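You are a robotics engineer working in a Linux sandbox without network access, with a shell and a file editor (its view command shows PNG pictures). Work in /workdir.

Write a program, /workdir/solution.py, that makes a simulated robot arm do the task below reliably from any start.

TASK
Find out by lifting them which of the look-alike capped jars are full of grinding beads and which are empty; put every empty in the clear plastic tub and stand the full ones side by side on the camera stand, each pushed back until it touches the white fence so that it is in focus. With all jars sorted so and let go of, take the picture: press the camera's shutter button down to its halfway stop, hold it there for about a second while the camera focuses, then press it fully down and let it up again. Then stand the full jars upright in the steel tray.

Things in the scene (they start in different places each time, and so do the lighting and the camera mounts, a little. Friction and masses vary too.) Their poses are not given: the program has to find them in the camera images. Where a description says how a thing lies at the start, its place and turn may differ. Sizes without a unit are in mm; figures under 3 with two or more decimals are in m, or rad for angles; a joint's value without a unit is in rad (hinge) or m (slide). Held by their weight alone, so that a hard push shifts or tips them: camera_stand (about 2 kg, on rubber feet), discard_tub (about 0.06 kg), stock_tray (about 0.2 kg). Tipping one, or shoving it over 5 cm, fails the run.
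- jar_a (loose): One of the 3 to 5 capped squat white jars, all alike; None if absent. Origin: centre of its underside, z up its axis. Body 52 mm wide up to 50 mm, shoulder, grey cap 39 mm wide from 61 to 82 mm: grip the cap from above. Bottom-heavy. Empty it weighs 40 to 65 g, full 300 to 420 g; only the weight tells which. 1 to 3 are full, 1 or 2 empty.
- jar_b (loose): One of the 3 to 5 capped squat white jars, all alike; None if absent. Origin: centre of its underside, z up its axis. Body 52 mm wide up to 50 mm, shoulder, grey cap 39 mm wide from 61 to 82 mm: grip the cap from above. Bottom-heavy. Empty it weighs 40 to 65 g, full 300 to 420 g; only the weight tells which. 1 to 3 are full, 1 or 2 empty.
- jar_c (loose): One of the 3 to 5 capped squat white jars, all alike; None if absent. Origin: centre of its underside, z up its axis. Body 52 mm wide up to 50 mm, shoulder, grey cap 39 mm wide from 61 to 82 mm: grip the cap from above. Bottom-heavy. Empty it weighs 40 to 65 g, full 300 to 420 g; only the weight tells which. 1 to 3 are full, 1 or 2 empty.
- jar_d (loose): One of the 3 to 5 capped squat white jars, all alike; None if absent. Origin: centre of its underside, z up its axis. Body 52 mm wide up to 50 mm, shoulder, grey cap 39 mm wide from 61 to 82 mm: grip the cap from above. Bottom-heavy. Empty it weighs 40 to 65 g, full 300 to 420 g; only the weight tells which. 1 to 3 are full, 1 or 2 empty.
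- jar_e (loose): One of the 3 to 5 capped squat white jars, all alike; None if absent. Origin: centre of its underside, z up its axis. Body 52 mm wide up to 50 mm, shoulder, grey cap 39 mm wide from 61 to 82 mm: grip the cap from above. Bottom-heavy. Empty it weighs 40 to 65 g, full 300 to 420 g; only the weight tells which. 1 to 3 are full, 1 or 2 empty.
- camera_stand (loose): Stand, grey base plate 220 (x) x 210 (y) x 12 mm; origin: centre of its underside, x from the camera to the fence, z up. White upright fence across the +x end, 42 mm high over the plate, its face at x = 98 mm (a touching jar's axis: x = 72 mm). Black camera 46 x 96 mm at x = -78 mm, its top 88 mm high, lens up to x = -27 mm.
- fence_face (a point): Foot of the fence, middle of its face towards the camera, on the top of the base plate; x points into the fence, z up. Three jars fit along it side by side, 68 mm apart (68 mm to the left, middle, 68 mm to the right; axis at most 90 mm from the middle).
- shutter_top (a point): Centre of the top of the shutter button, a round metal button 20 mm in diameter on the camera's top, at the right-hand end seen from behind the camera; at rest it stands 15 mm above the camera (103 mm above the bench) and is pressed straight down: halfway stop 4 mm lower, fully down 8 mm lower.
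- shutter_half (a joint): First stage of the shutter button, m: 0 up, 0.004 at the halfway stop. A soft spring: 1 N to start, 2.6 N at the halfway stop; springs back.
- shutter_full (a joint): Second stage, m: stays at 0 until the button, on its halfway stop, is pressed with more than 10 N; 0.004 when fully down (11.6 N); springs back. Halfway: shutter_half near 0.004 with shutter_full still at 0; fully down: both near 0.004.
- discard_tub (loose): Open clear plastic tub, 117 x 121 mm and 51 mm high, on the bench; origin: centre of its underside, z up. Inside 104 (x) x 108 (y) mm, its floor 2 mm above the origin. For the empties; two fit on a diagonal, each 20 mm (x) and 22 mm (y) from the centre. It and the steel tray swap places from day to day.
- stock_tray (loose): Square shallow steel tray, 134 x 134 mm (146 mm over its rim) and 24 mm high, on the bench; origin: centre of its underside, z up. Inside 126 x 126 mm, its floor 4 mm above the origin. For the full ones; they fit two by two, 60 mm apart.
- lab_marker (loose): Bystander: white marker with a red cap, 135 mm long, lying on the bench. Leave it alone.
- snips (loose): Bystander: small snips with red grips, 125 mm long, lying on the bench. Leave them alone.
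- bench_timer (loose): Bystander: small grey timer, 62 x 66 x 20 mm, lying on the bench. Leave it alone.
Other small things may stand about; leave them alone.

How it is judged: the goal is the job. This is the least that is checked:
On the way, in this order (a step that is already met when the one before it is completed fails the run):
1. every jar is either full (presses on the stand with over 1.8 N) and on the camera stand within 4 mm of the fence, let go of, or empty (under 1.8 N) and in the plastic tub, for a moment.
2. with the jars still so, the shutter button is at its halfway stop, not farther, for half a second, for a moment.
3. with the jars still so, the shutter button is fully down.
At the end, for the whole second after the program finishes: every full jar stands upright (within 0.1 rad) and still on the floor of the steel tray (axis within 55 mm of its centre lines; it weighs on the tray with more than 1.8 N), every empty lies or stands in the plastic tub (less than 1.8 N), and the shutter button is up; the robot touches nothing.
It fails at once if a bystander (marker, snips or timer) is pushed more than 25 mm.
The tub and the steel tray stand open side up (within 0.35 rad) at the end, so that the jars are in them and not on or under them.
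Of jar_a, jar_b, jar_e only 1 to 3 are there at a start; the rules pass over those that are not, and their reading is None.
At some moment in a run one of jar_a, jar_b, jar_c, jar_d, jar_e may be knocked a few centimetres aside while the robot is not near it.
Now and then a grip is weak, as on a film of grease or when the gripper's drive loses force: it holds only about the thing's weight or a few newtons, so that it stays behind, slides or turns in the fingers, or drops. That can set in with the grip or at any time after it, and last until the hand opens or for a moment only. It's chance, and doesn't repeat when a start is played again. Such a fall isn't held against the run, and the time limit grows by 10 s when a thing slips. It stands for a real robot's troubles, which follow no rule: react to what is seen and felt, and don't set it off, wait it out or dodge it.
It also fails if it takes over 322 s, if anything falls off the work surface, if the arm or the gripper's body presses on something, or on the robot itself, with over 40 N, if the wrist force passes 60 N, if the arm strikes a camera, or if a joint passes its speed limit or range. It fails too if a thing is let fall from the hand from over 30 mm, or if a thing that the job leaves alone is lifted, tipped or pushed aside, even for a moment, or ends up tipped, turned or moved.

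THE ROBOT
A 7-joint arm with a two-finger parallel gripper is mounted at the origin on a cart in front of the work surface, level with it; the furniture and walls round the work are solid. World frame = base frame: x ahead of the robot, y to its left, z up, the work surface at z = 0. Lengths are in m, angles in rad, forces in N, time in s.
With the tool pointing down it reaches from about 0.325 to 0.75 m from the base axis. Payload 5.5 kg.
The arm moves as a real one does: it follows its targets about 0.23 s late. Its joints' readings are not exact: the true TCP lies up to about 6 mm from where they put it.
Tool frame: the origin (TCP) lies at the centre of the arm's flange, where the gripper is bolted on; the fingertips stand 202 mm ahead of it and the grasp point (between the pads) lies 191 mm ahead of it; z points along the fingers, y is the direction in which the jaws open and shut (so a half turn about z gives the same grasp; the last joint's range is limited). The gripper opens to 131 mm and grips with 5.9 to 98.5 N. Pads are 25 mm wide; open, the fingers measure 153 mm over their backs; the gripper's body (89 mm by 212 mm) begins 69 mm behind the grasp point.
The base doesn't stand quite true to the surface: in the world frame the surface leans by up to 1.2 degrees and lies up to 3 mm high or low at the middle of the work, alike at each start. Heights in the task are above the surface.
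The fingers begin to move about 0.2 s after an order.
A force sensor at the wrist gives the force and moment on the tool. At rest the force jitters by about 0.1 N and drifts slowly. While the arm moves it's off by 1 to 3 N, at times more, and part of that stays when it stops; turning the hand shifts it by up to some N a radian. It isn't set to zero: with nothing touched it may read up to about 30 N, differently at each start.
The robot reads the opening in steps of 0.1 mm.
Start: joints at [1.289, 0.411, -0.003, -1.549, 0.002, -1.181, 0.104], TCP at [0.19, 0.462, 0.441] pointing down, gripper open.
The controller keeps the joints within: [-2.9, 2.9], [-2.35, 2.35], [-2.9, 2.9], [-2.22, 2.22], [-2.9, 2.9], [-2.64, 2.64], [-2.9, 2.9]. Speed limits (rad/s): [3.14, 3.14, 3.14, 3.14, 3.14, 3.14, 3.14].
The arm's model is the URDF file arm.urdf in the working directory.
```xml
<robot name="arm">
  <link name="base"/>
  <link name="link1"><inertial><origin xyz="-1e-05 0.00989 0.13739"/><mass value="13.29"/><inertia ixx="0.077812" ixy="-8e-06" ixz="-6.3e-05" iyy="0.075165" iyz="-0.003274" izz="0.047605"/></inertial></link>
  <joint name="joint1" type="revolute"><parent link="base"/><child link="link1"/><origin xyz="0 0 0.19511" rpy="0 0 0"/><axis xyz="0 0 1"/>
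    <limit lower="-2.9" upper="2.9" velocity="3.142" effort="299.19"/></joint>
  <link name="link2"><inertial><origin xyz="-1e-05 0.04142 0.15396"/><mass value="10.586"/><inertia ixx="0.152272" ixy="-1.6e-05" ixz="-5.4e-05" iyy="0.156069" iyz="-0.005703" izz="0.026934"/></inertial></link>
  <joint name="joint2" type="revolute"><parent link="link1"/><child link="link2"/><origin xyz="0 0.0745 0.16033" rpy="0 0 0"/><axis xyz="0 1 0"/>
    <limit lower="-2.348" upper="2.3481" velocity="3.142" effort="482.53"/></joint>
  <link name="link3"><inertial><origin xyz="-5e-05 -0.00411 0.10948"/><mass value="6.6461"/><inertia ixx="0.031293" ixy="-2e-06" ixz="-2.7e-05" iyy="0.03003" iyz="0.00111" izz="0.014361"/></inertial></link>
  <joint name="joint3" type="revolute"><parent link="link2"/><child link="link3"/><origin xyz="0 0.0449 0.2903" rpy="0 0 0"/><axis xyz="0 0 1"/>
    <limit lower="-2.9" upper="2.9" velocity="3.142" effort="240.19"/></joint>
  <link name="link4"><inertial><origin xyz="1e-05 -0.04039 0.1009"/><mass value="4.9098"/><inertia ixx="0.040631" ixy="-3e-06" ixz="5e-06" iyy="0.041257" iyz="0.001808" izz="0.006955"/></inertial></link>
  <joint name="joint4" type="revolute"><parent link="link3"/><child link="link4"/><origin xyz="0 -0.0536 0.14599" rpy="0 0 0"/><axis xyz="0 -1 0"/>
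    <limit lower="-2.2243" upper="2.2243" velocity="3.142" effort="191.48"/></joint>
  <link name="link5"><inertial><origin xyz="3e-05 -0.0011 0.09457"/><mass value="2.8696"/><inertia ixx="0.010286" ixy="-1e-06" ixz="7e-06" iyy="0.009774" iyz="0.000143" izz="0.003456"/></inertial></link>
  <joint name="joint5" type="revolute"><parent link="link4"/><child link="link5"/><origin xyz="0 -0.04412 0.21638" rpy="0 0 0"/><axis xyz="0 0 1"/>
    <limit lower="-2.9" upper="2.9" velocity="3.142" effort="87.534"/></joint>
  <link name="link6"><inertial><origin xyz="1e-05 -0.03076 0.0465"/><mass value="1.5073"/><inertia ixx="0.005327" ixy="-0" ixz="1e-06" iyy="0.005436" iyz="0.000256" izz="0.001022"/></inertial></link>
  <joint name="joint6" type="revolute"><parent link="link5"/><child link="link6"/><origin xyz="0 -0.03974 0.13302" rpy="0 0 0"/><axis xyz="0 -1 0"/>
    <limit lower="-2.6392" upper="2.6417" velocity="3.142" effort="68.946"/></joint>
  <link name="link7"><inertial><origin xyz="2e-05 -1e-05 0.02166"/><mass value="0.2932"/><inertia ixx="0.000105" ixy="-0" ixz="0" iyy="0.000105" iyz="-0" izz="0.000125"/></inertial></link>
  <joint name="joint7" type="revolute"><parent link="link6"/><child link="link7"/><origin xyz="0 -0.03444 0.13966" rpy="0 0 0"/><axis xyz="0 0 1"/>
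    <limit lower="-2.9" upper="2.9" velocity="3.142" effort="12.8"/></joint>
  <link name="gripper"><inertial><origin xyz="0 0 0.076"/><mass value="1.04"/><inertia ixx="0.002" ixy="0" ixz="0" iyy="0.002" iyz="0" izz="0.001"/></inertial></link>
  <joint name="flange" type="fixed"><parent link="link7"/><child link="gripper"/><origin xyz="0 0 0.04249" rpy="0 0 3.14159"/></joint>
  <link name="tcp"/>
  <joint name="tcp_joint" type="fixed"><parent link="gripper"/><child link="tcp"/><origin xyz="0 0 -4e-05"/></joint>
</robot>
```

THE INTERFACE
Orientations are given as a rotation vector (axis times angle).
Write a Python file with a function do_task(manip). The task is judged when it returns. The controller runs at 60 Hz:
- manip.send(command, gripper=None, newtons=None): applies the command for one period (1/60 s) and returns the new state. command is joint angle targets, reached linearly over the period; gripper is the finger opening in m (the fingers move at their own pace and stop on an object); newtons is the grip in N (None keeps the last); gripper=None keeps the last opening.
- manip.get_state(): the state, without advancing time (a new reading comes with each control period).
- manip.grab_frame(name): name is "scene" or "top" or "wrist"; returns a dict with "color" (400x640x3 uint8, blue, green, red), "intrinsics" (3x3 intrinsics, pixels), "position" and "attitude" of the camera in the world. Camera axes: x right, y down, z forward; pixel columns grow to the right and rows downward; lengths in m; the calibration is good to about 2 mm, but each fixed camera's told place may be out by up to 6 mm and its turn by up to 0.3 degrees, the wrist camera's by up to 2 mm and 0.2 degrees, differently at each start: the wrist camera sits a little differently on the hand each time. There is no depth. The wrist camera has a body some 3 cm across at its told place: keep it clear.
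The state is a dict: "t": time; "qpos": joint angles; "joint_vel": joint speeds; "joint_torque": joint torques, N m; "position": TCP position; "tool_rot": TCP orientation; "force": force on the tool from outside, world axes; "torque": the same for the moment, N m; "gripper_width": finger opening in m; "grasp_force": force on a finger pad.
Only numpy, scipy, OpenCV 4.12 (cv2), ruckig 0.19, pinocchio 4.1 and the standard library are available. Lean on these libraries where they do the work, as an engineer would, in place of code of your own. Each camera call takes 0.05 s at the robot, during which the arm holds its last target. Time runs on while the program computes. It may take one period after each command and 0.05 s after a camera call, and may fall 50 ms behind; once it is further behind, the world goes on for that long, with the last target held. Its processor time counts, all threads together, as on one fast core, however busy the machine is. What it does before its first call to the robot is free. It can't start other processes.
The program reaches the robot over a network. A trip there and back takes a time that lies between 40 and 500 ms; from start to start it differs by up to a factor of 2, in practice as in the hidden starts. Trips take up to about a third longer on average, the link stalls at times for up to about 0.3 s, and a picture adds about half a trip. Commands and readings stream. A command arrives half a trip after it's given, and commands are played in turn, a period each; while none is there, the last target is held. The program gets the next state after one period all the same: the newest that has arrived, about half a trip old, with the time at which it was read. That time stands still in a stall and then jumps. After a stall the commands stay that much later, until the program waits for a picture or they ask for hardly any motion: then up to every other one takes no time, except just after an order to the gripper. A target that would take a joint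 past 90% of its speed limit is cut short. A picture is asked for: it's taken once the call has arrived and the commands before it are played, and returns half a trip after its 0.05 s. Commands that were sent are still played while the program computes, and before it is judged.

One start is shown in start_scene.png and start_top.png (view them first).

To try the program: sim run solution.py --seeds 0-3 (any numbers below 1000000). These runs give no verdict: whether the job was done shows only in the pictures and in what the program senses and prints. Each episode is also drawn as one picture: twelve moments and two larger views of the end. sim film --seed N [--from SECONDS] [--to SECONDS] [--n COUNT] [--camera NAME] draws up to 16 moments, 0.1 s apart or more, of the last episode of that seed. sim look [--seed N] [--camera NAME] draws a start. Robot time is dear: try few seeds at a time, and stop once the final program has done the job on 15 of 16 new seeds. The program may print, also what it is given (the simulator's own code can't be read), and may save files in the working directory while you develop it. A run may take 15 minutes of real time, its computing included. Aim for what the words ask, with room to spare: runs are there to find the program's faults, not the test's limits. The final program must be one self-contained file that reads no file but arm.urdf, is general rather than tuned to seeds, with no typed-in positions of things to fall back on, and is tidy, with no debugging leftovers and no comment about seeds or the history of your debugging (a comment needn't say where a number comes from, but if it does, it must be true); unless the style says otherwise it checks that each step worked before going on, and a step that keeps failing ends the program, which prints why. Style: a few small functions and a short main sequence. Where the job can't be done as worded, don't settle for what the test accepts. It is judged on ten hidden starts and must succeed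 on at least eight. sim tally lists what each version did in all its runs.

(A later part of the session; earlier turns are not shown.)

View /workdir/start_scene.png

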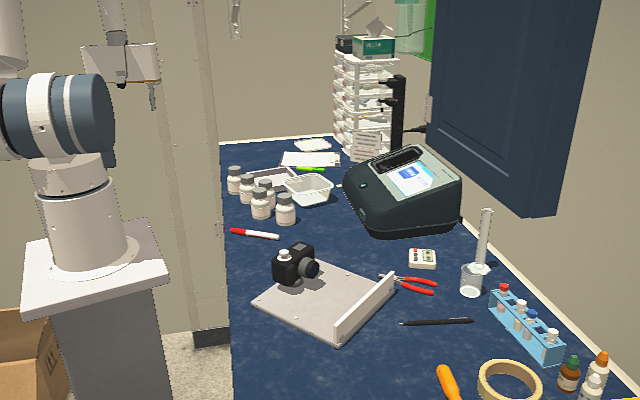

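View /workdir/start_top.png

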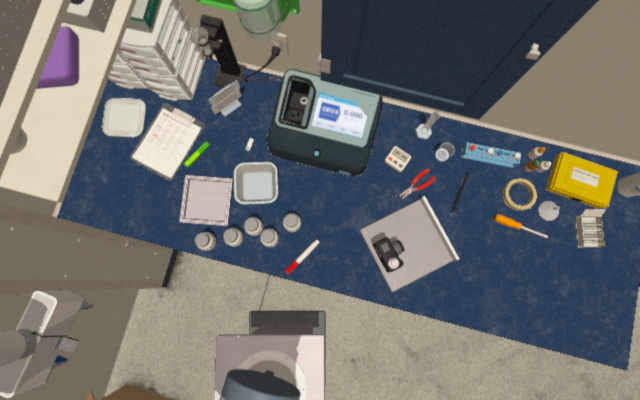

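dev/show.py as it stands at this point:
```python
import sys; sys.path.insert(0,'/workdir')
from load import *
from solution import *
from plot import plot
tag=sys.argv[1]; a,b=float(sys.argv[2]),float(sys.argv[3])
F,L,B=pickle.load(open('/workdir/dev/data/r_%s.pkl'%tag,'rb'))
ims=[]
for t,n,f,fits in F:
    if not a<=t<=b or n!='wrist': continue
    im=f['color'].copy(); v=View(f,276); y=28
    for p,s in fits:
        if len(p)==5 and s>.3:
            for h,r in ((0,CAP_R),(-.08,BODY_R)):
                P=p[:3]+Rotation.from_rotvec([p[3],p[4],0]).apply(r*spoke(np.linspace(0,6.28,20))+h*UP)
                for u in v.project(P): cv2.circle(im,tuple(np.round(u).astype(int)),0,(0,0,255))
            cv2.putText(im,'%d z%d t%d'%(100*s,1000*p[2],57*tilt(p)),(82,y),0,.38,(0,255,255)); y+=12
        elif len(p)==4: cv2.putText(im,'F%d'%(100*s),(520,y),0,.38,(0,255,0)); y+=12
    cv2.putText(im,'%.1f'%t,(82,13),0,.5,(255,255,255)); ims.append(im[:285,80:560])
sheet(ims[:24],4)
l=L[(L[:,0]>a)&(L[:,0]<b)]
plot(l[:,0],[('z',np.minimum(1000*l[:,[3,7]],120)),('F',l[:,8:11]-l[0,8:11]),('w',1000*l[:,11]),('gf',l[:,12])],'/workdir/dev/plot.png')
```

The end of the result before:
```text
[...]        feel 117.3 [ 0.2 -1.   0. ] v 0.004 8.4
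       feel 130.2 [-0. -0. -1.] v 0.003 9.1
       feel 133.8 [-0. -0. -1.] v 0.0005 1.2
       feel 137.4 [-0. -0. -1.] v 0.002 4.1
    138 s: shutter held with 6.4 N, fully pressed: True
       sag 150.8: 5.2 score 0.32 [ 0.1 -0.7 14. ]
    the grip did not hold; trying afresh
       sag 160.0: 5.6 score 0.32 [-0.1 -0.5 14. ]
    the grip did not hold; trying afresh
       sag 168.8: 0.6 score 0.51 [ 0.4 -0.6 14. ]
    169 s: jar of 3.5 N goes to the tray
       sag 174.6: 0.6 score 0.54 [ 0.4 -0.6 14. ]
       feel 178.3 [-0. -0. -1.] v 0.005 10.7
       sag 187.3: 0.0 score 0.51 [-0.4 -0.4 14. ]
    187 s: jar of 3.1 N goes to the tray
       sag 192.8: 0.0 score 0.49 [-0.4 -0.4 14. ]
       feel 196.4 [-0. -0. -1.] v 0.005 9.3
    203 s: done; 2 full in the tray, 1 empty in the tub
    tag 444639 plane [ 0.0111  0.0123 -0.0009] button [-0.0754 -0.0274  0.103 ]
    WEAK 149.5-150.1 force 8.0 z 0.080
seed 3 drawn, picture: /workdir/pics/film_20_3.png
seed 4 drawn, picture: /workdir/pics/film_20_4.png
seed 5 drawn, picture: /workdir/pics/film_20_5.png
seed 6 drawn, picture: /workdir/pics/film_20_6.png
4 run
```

```bash
cd /workdir/dev; python3 show.py 289d3b 0 12; cp m.png m2.png; python3 show.py 289d3b 175 230; sim film --seed 3 --from 193 --to 197.5 --n 16 --camera scene
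```

View /workdir/dev/m.png

View /workdir/dev/m2.png

View /workdir/dev/plot.png

View /workdir/pics/film_20_3.png

```text
picture: /workdir/dev/pics/part_0_3.png
```

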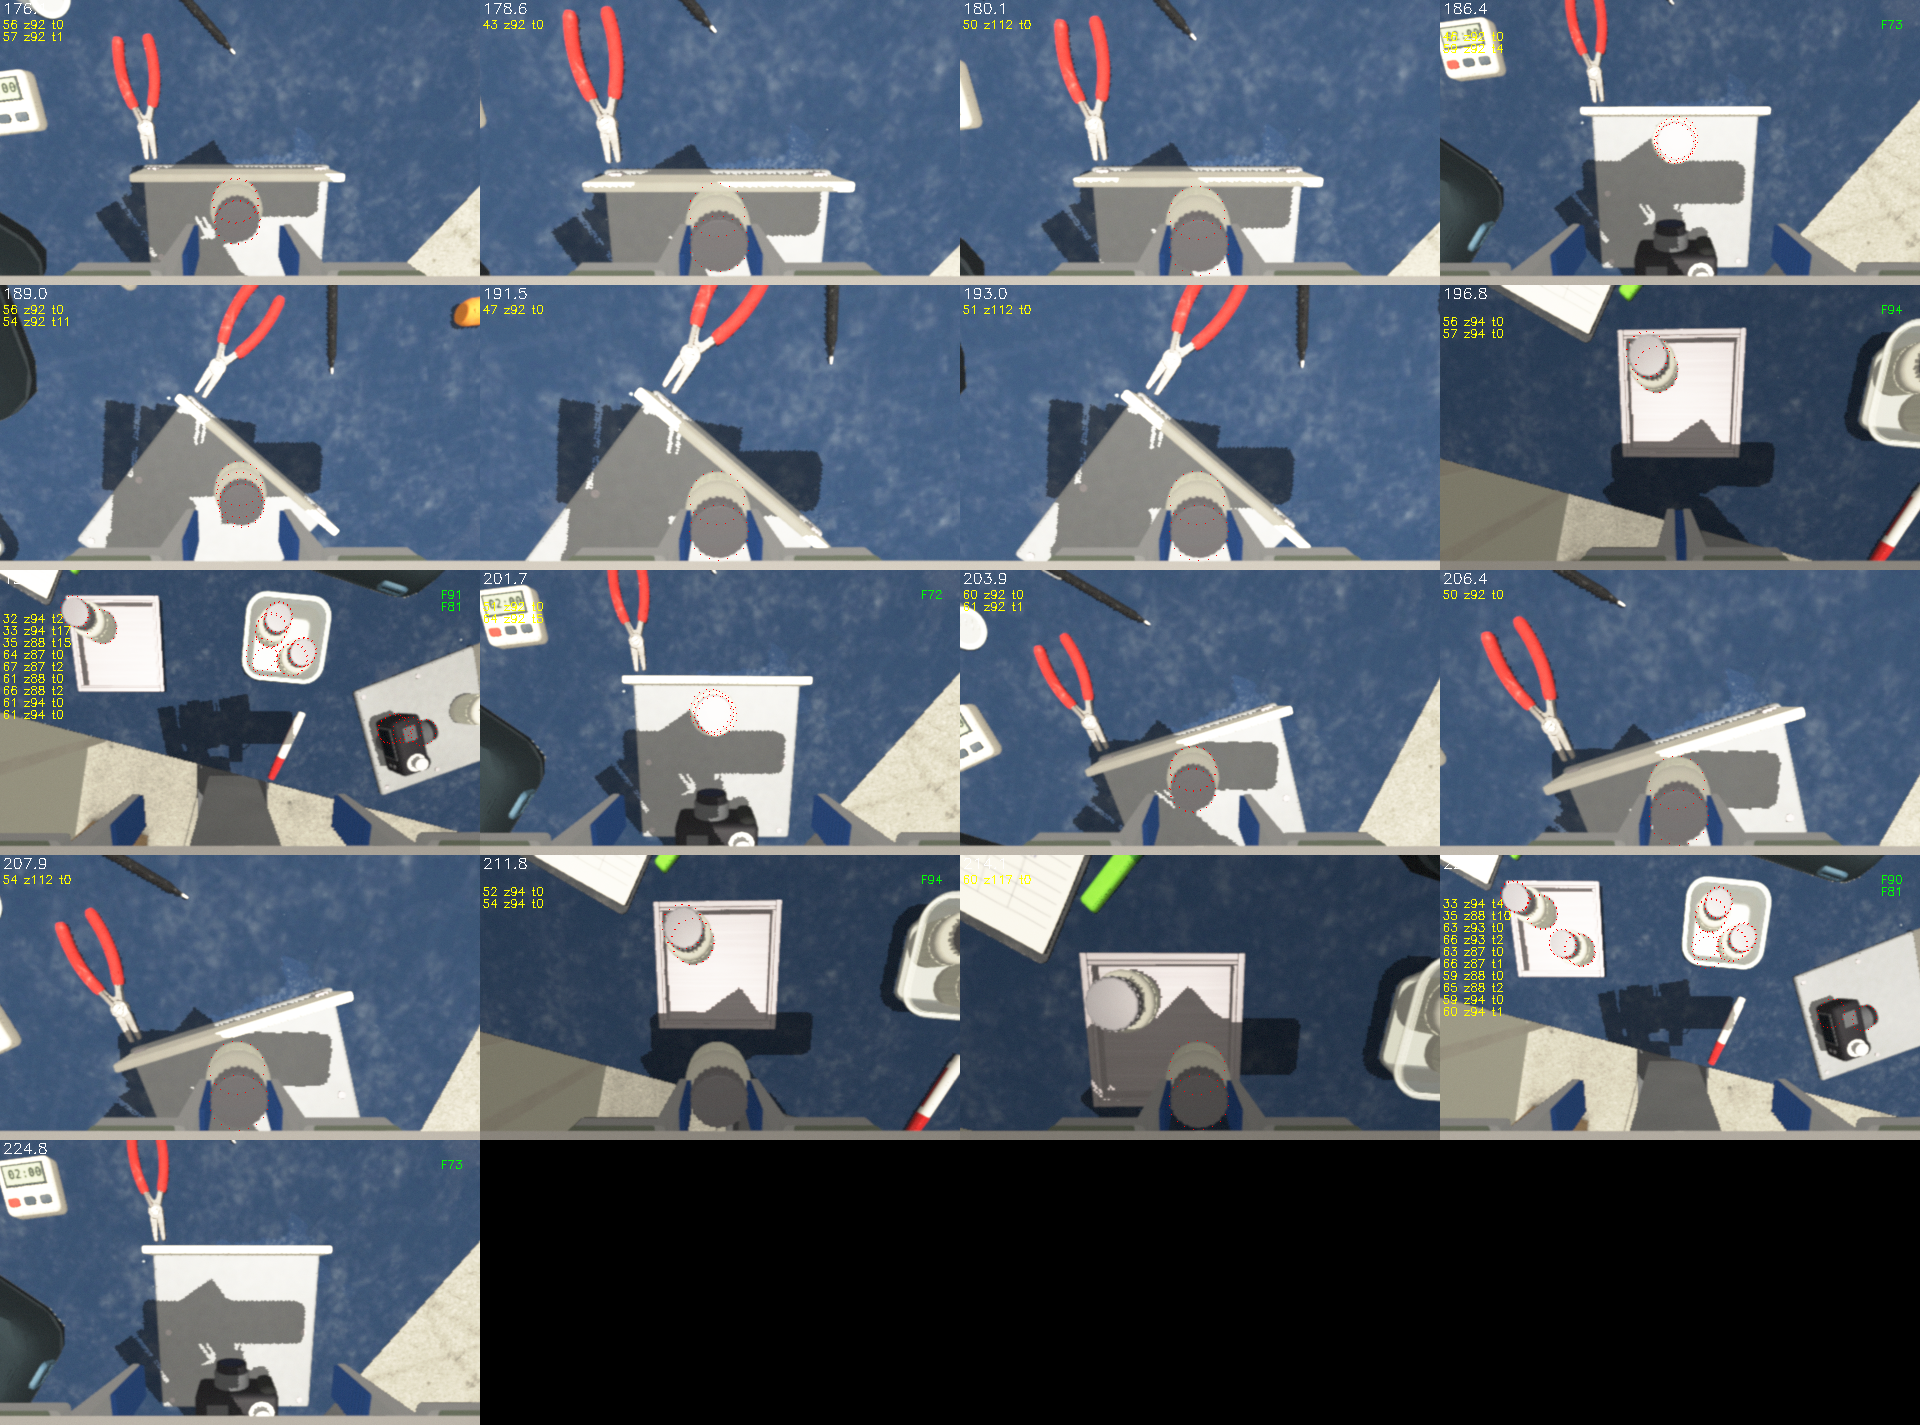

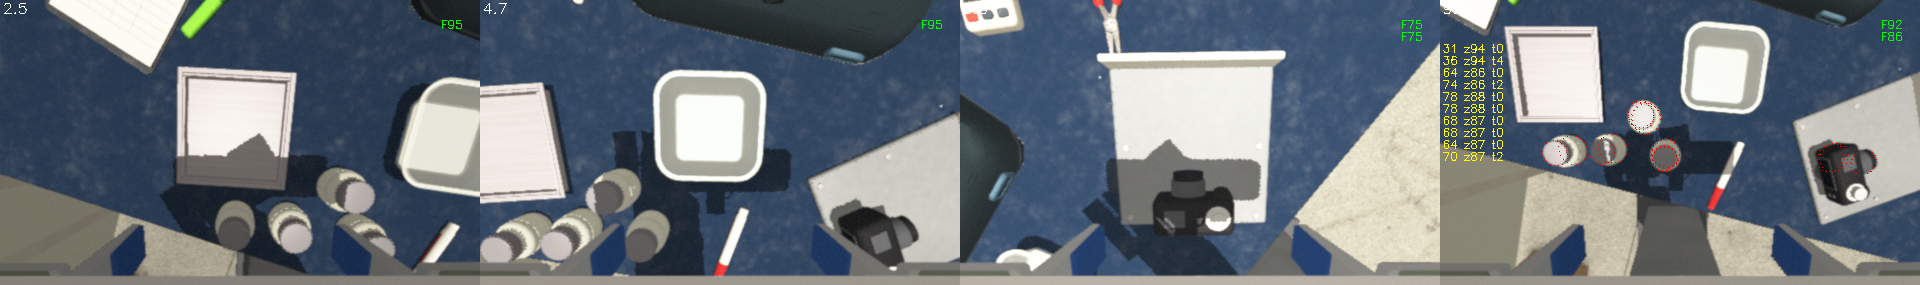

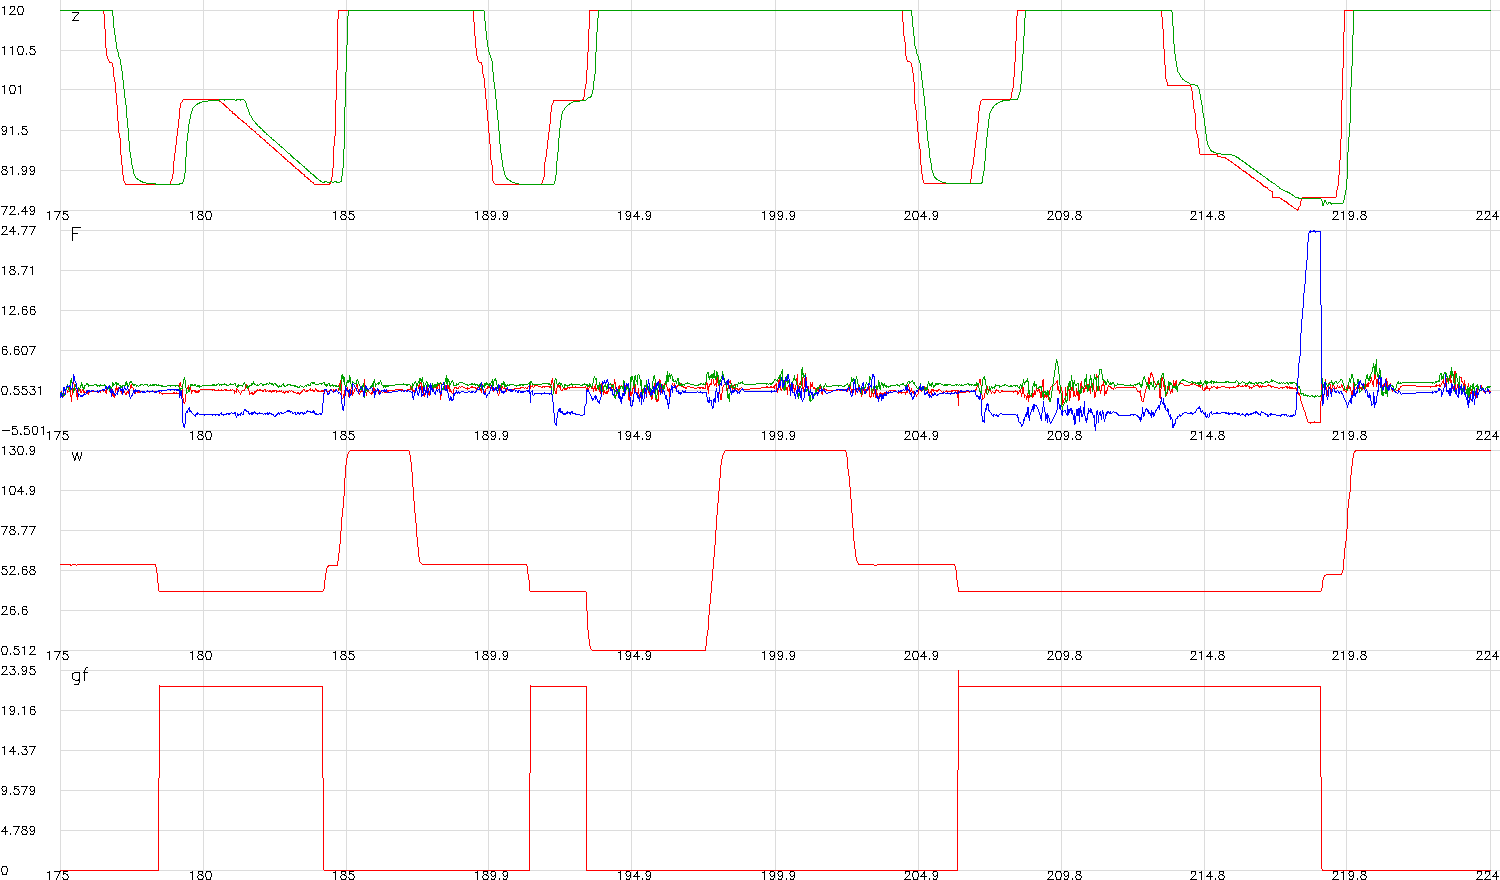

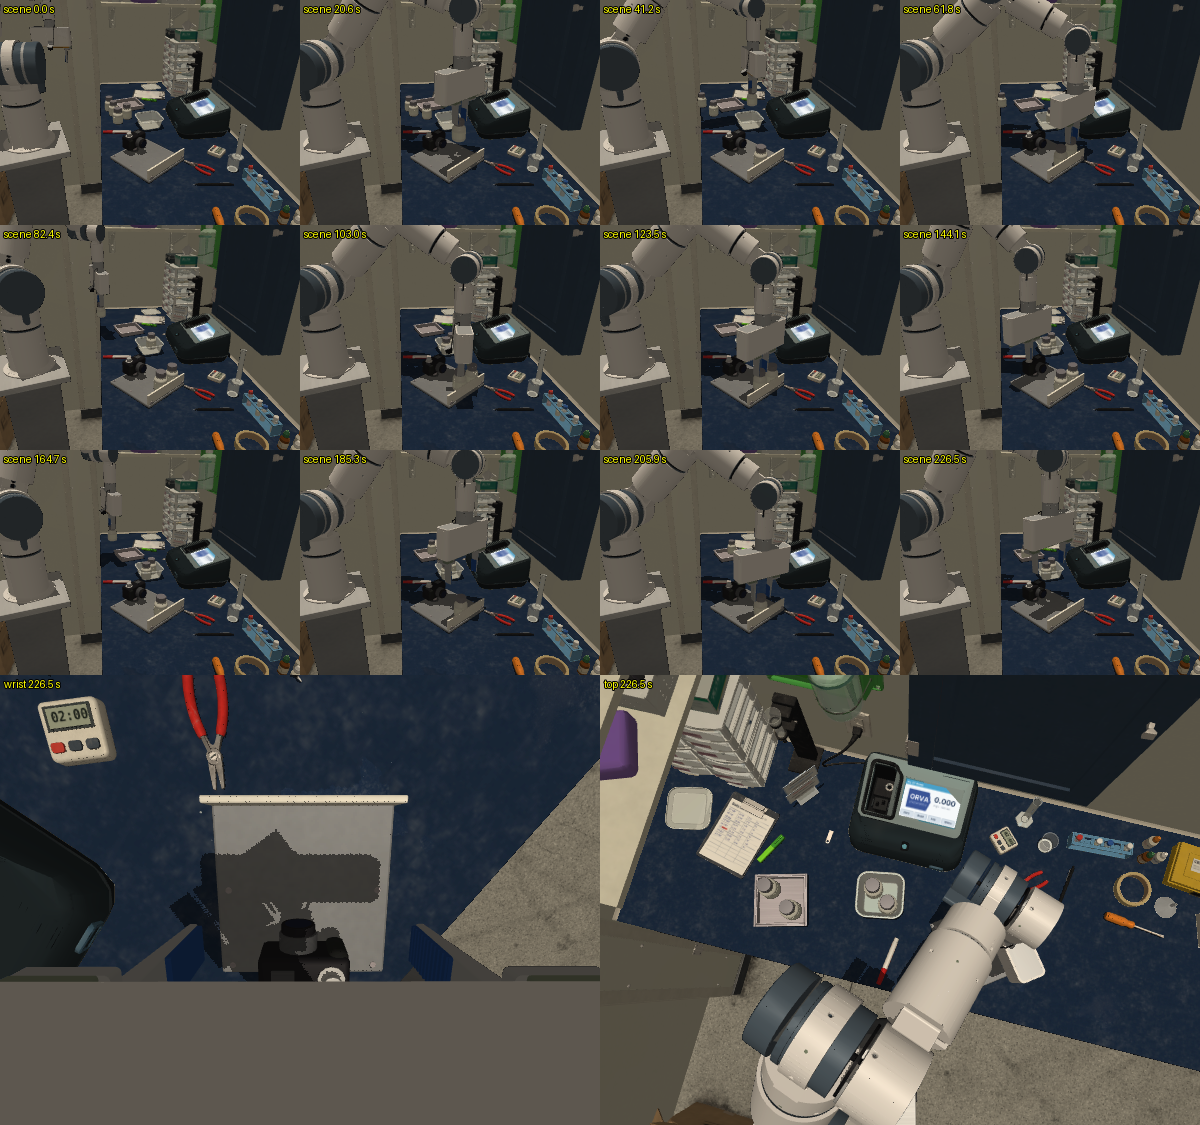

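```bash
cd /workdir/dev; python3 show.py 444639 8 36; cp m.png m2.png; python3 show.py 444639 76 165; cp m.png m3.png; python3 show.py 444639 78 96; cp plot.png plot2.png; python3 show.py 444639 146 170
```

View /workdir/dev/m2.png

View /workdir/dev/m3.png

View /workdir/dev/plot2.png

View /workdir/dev/plot.png

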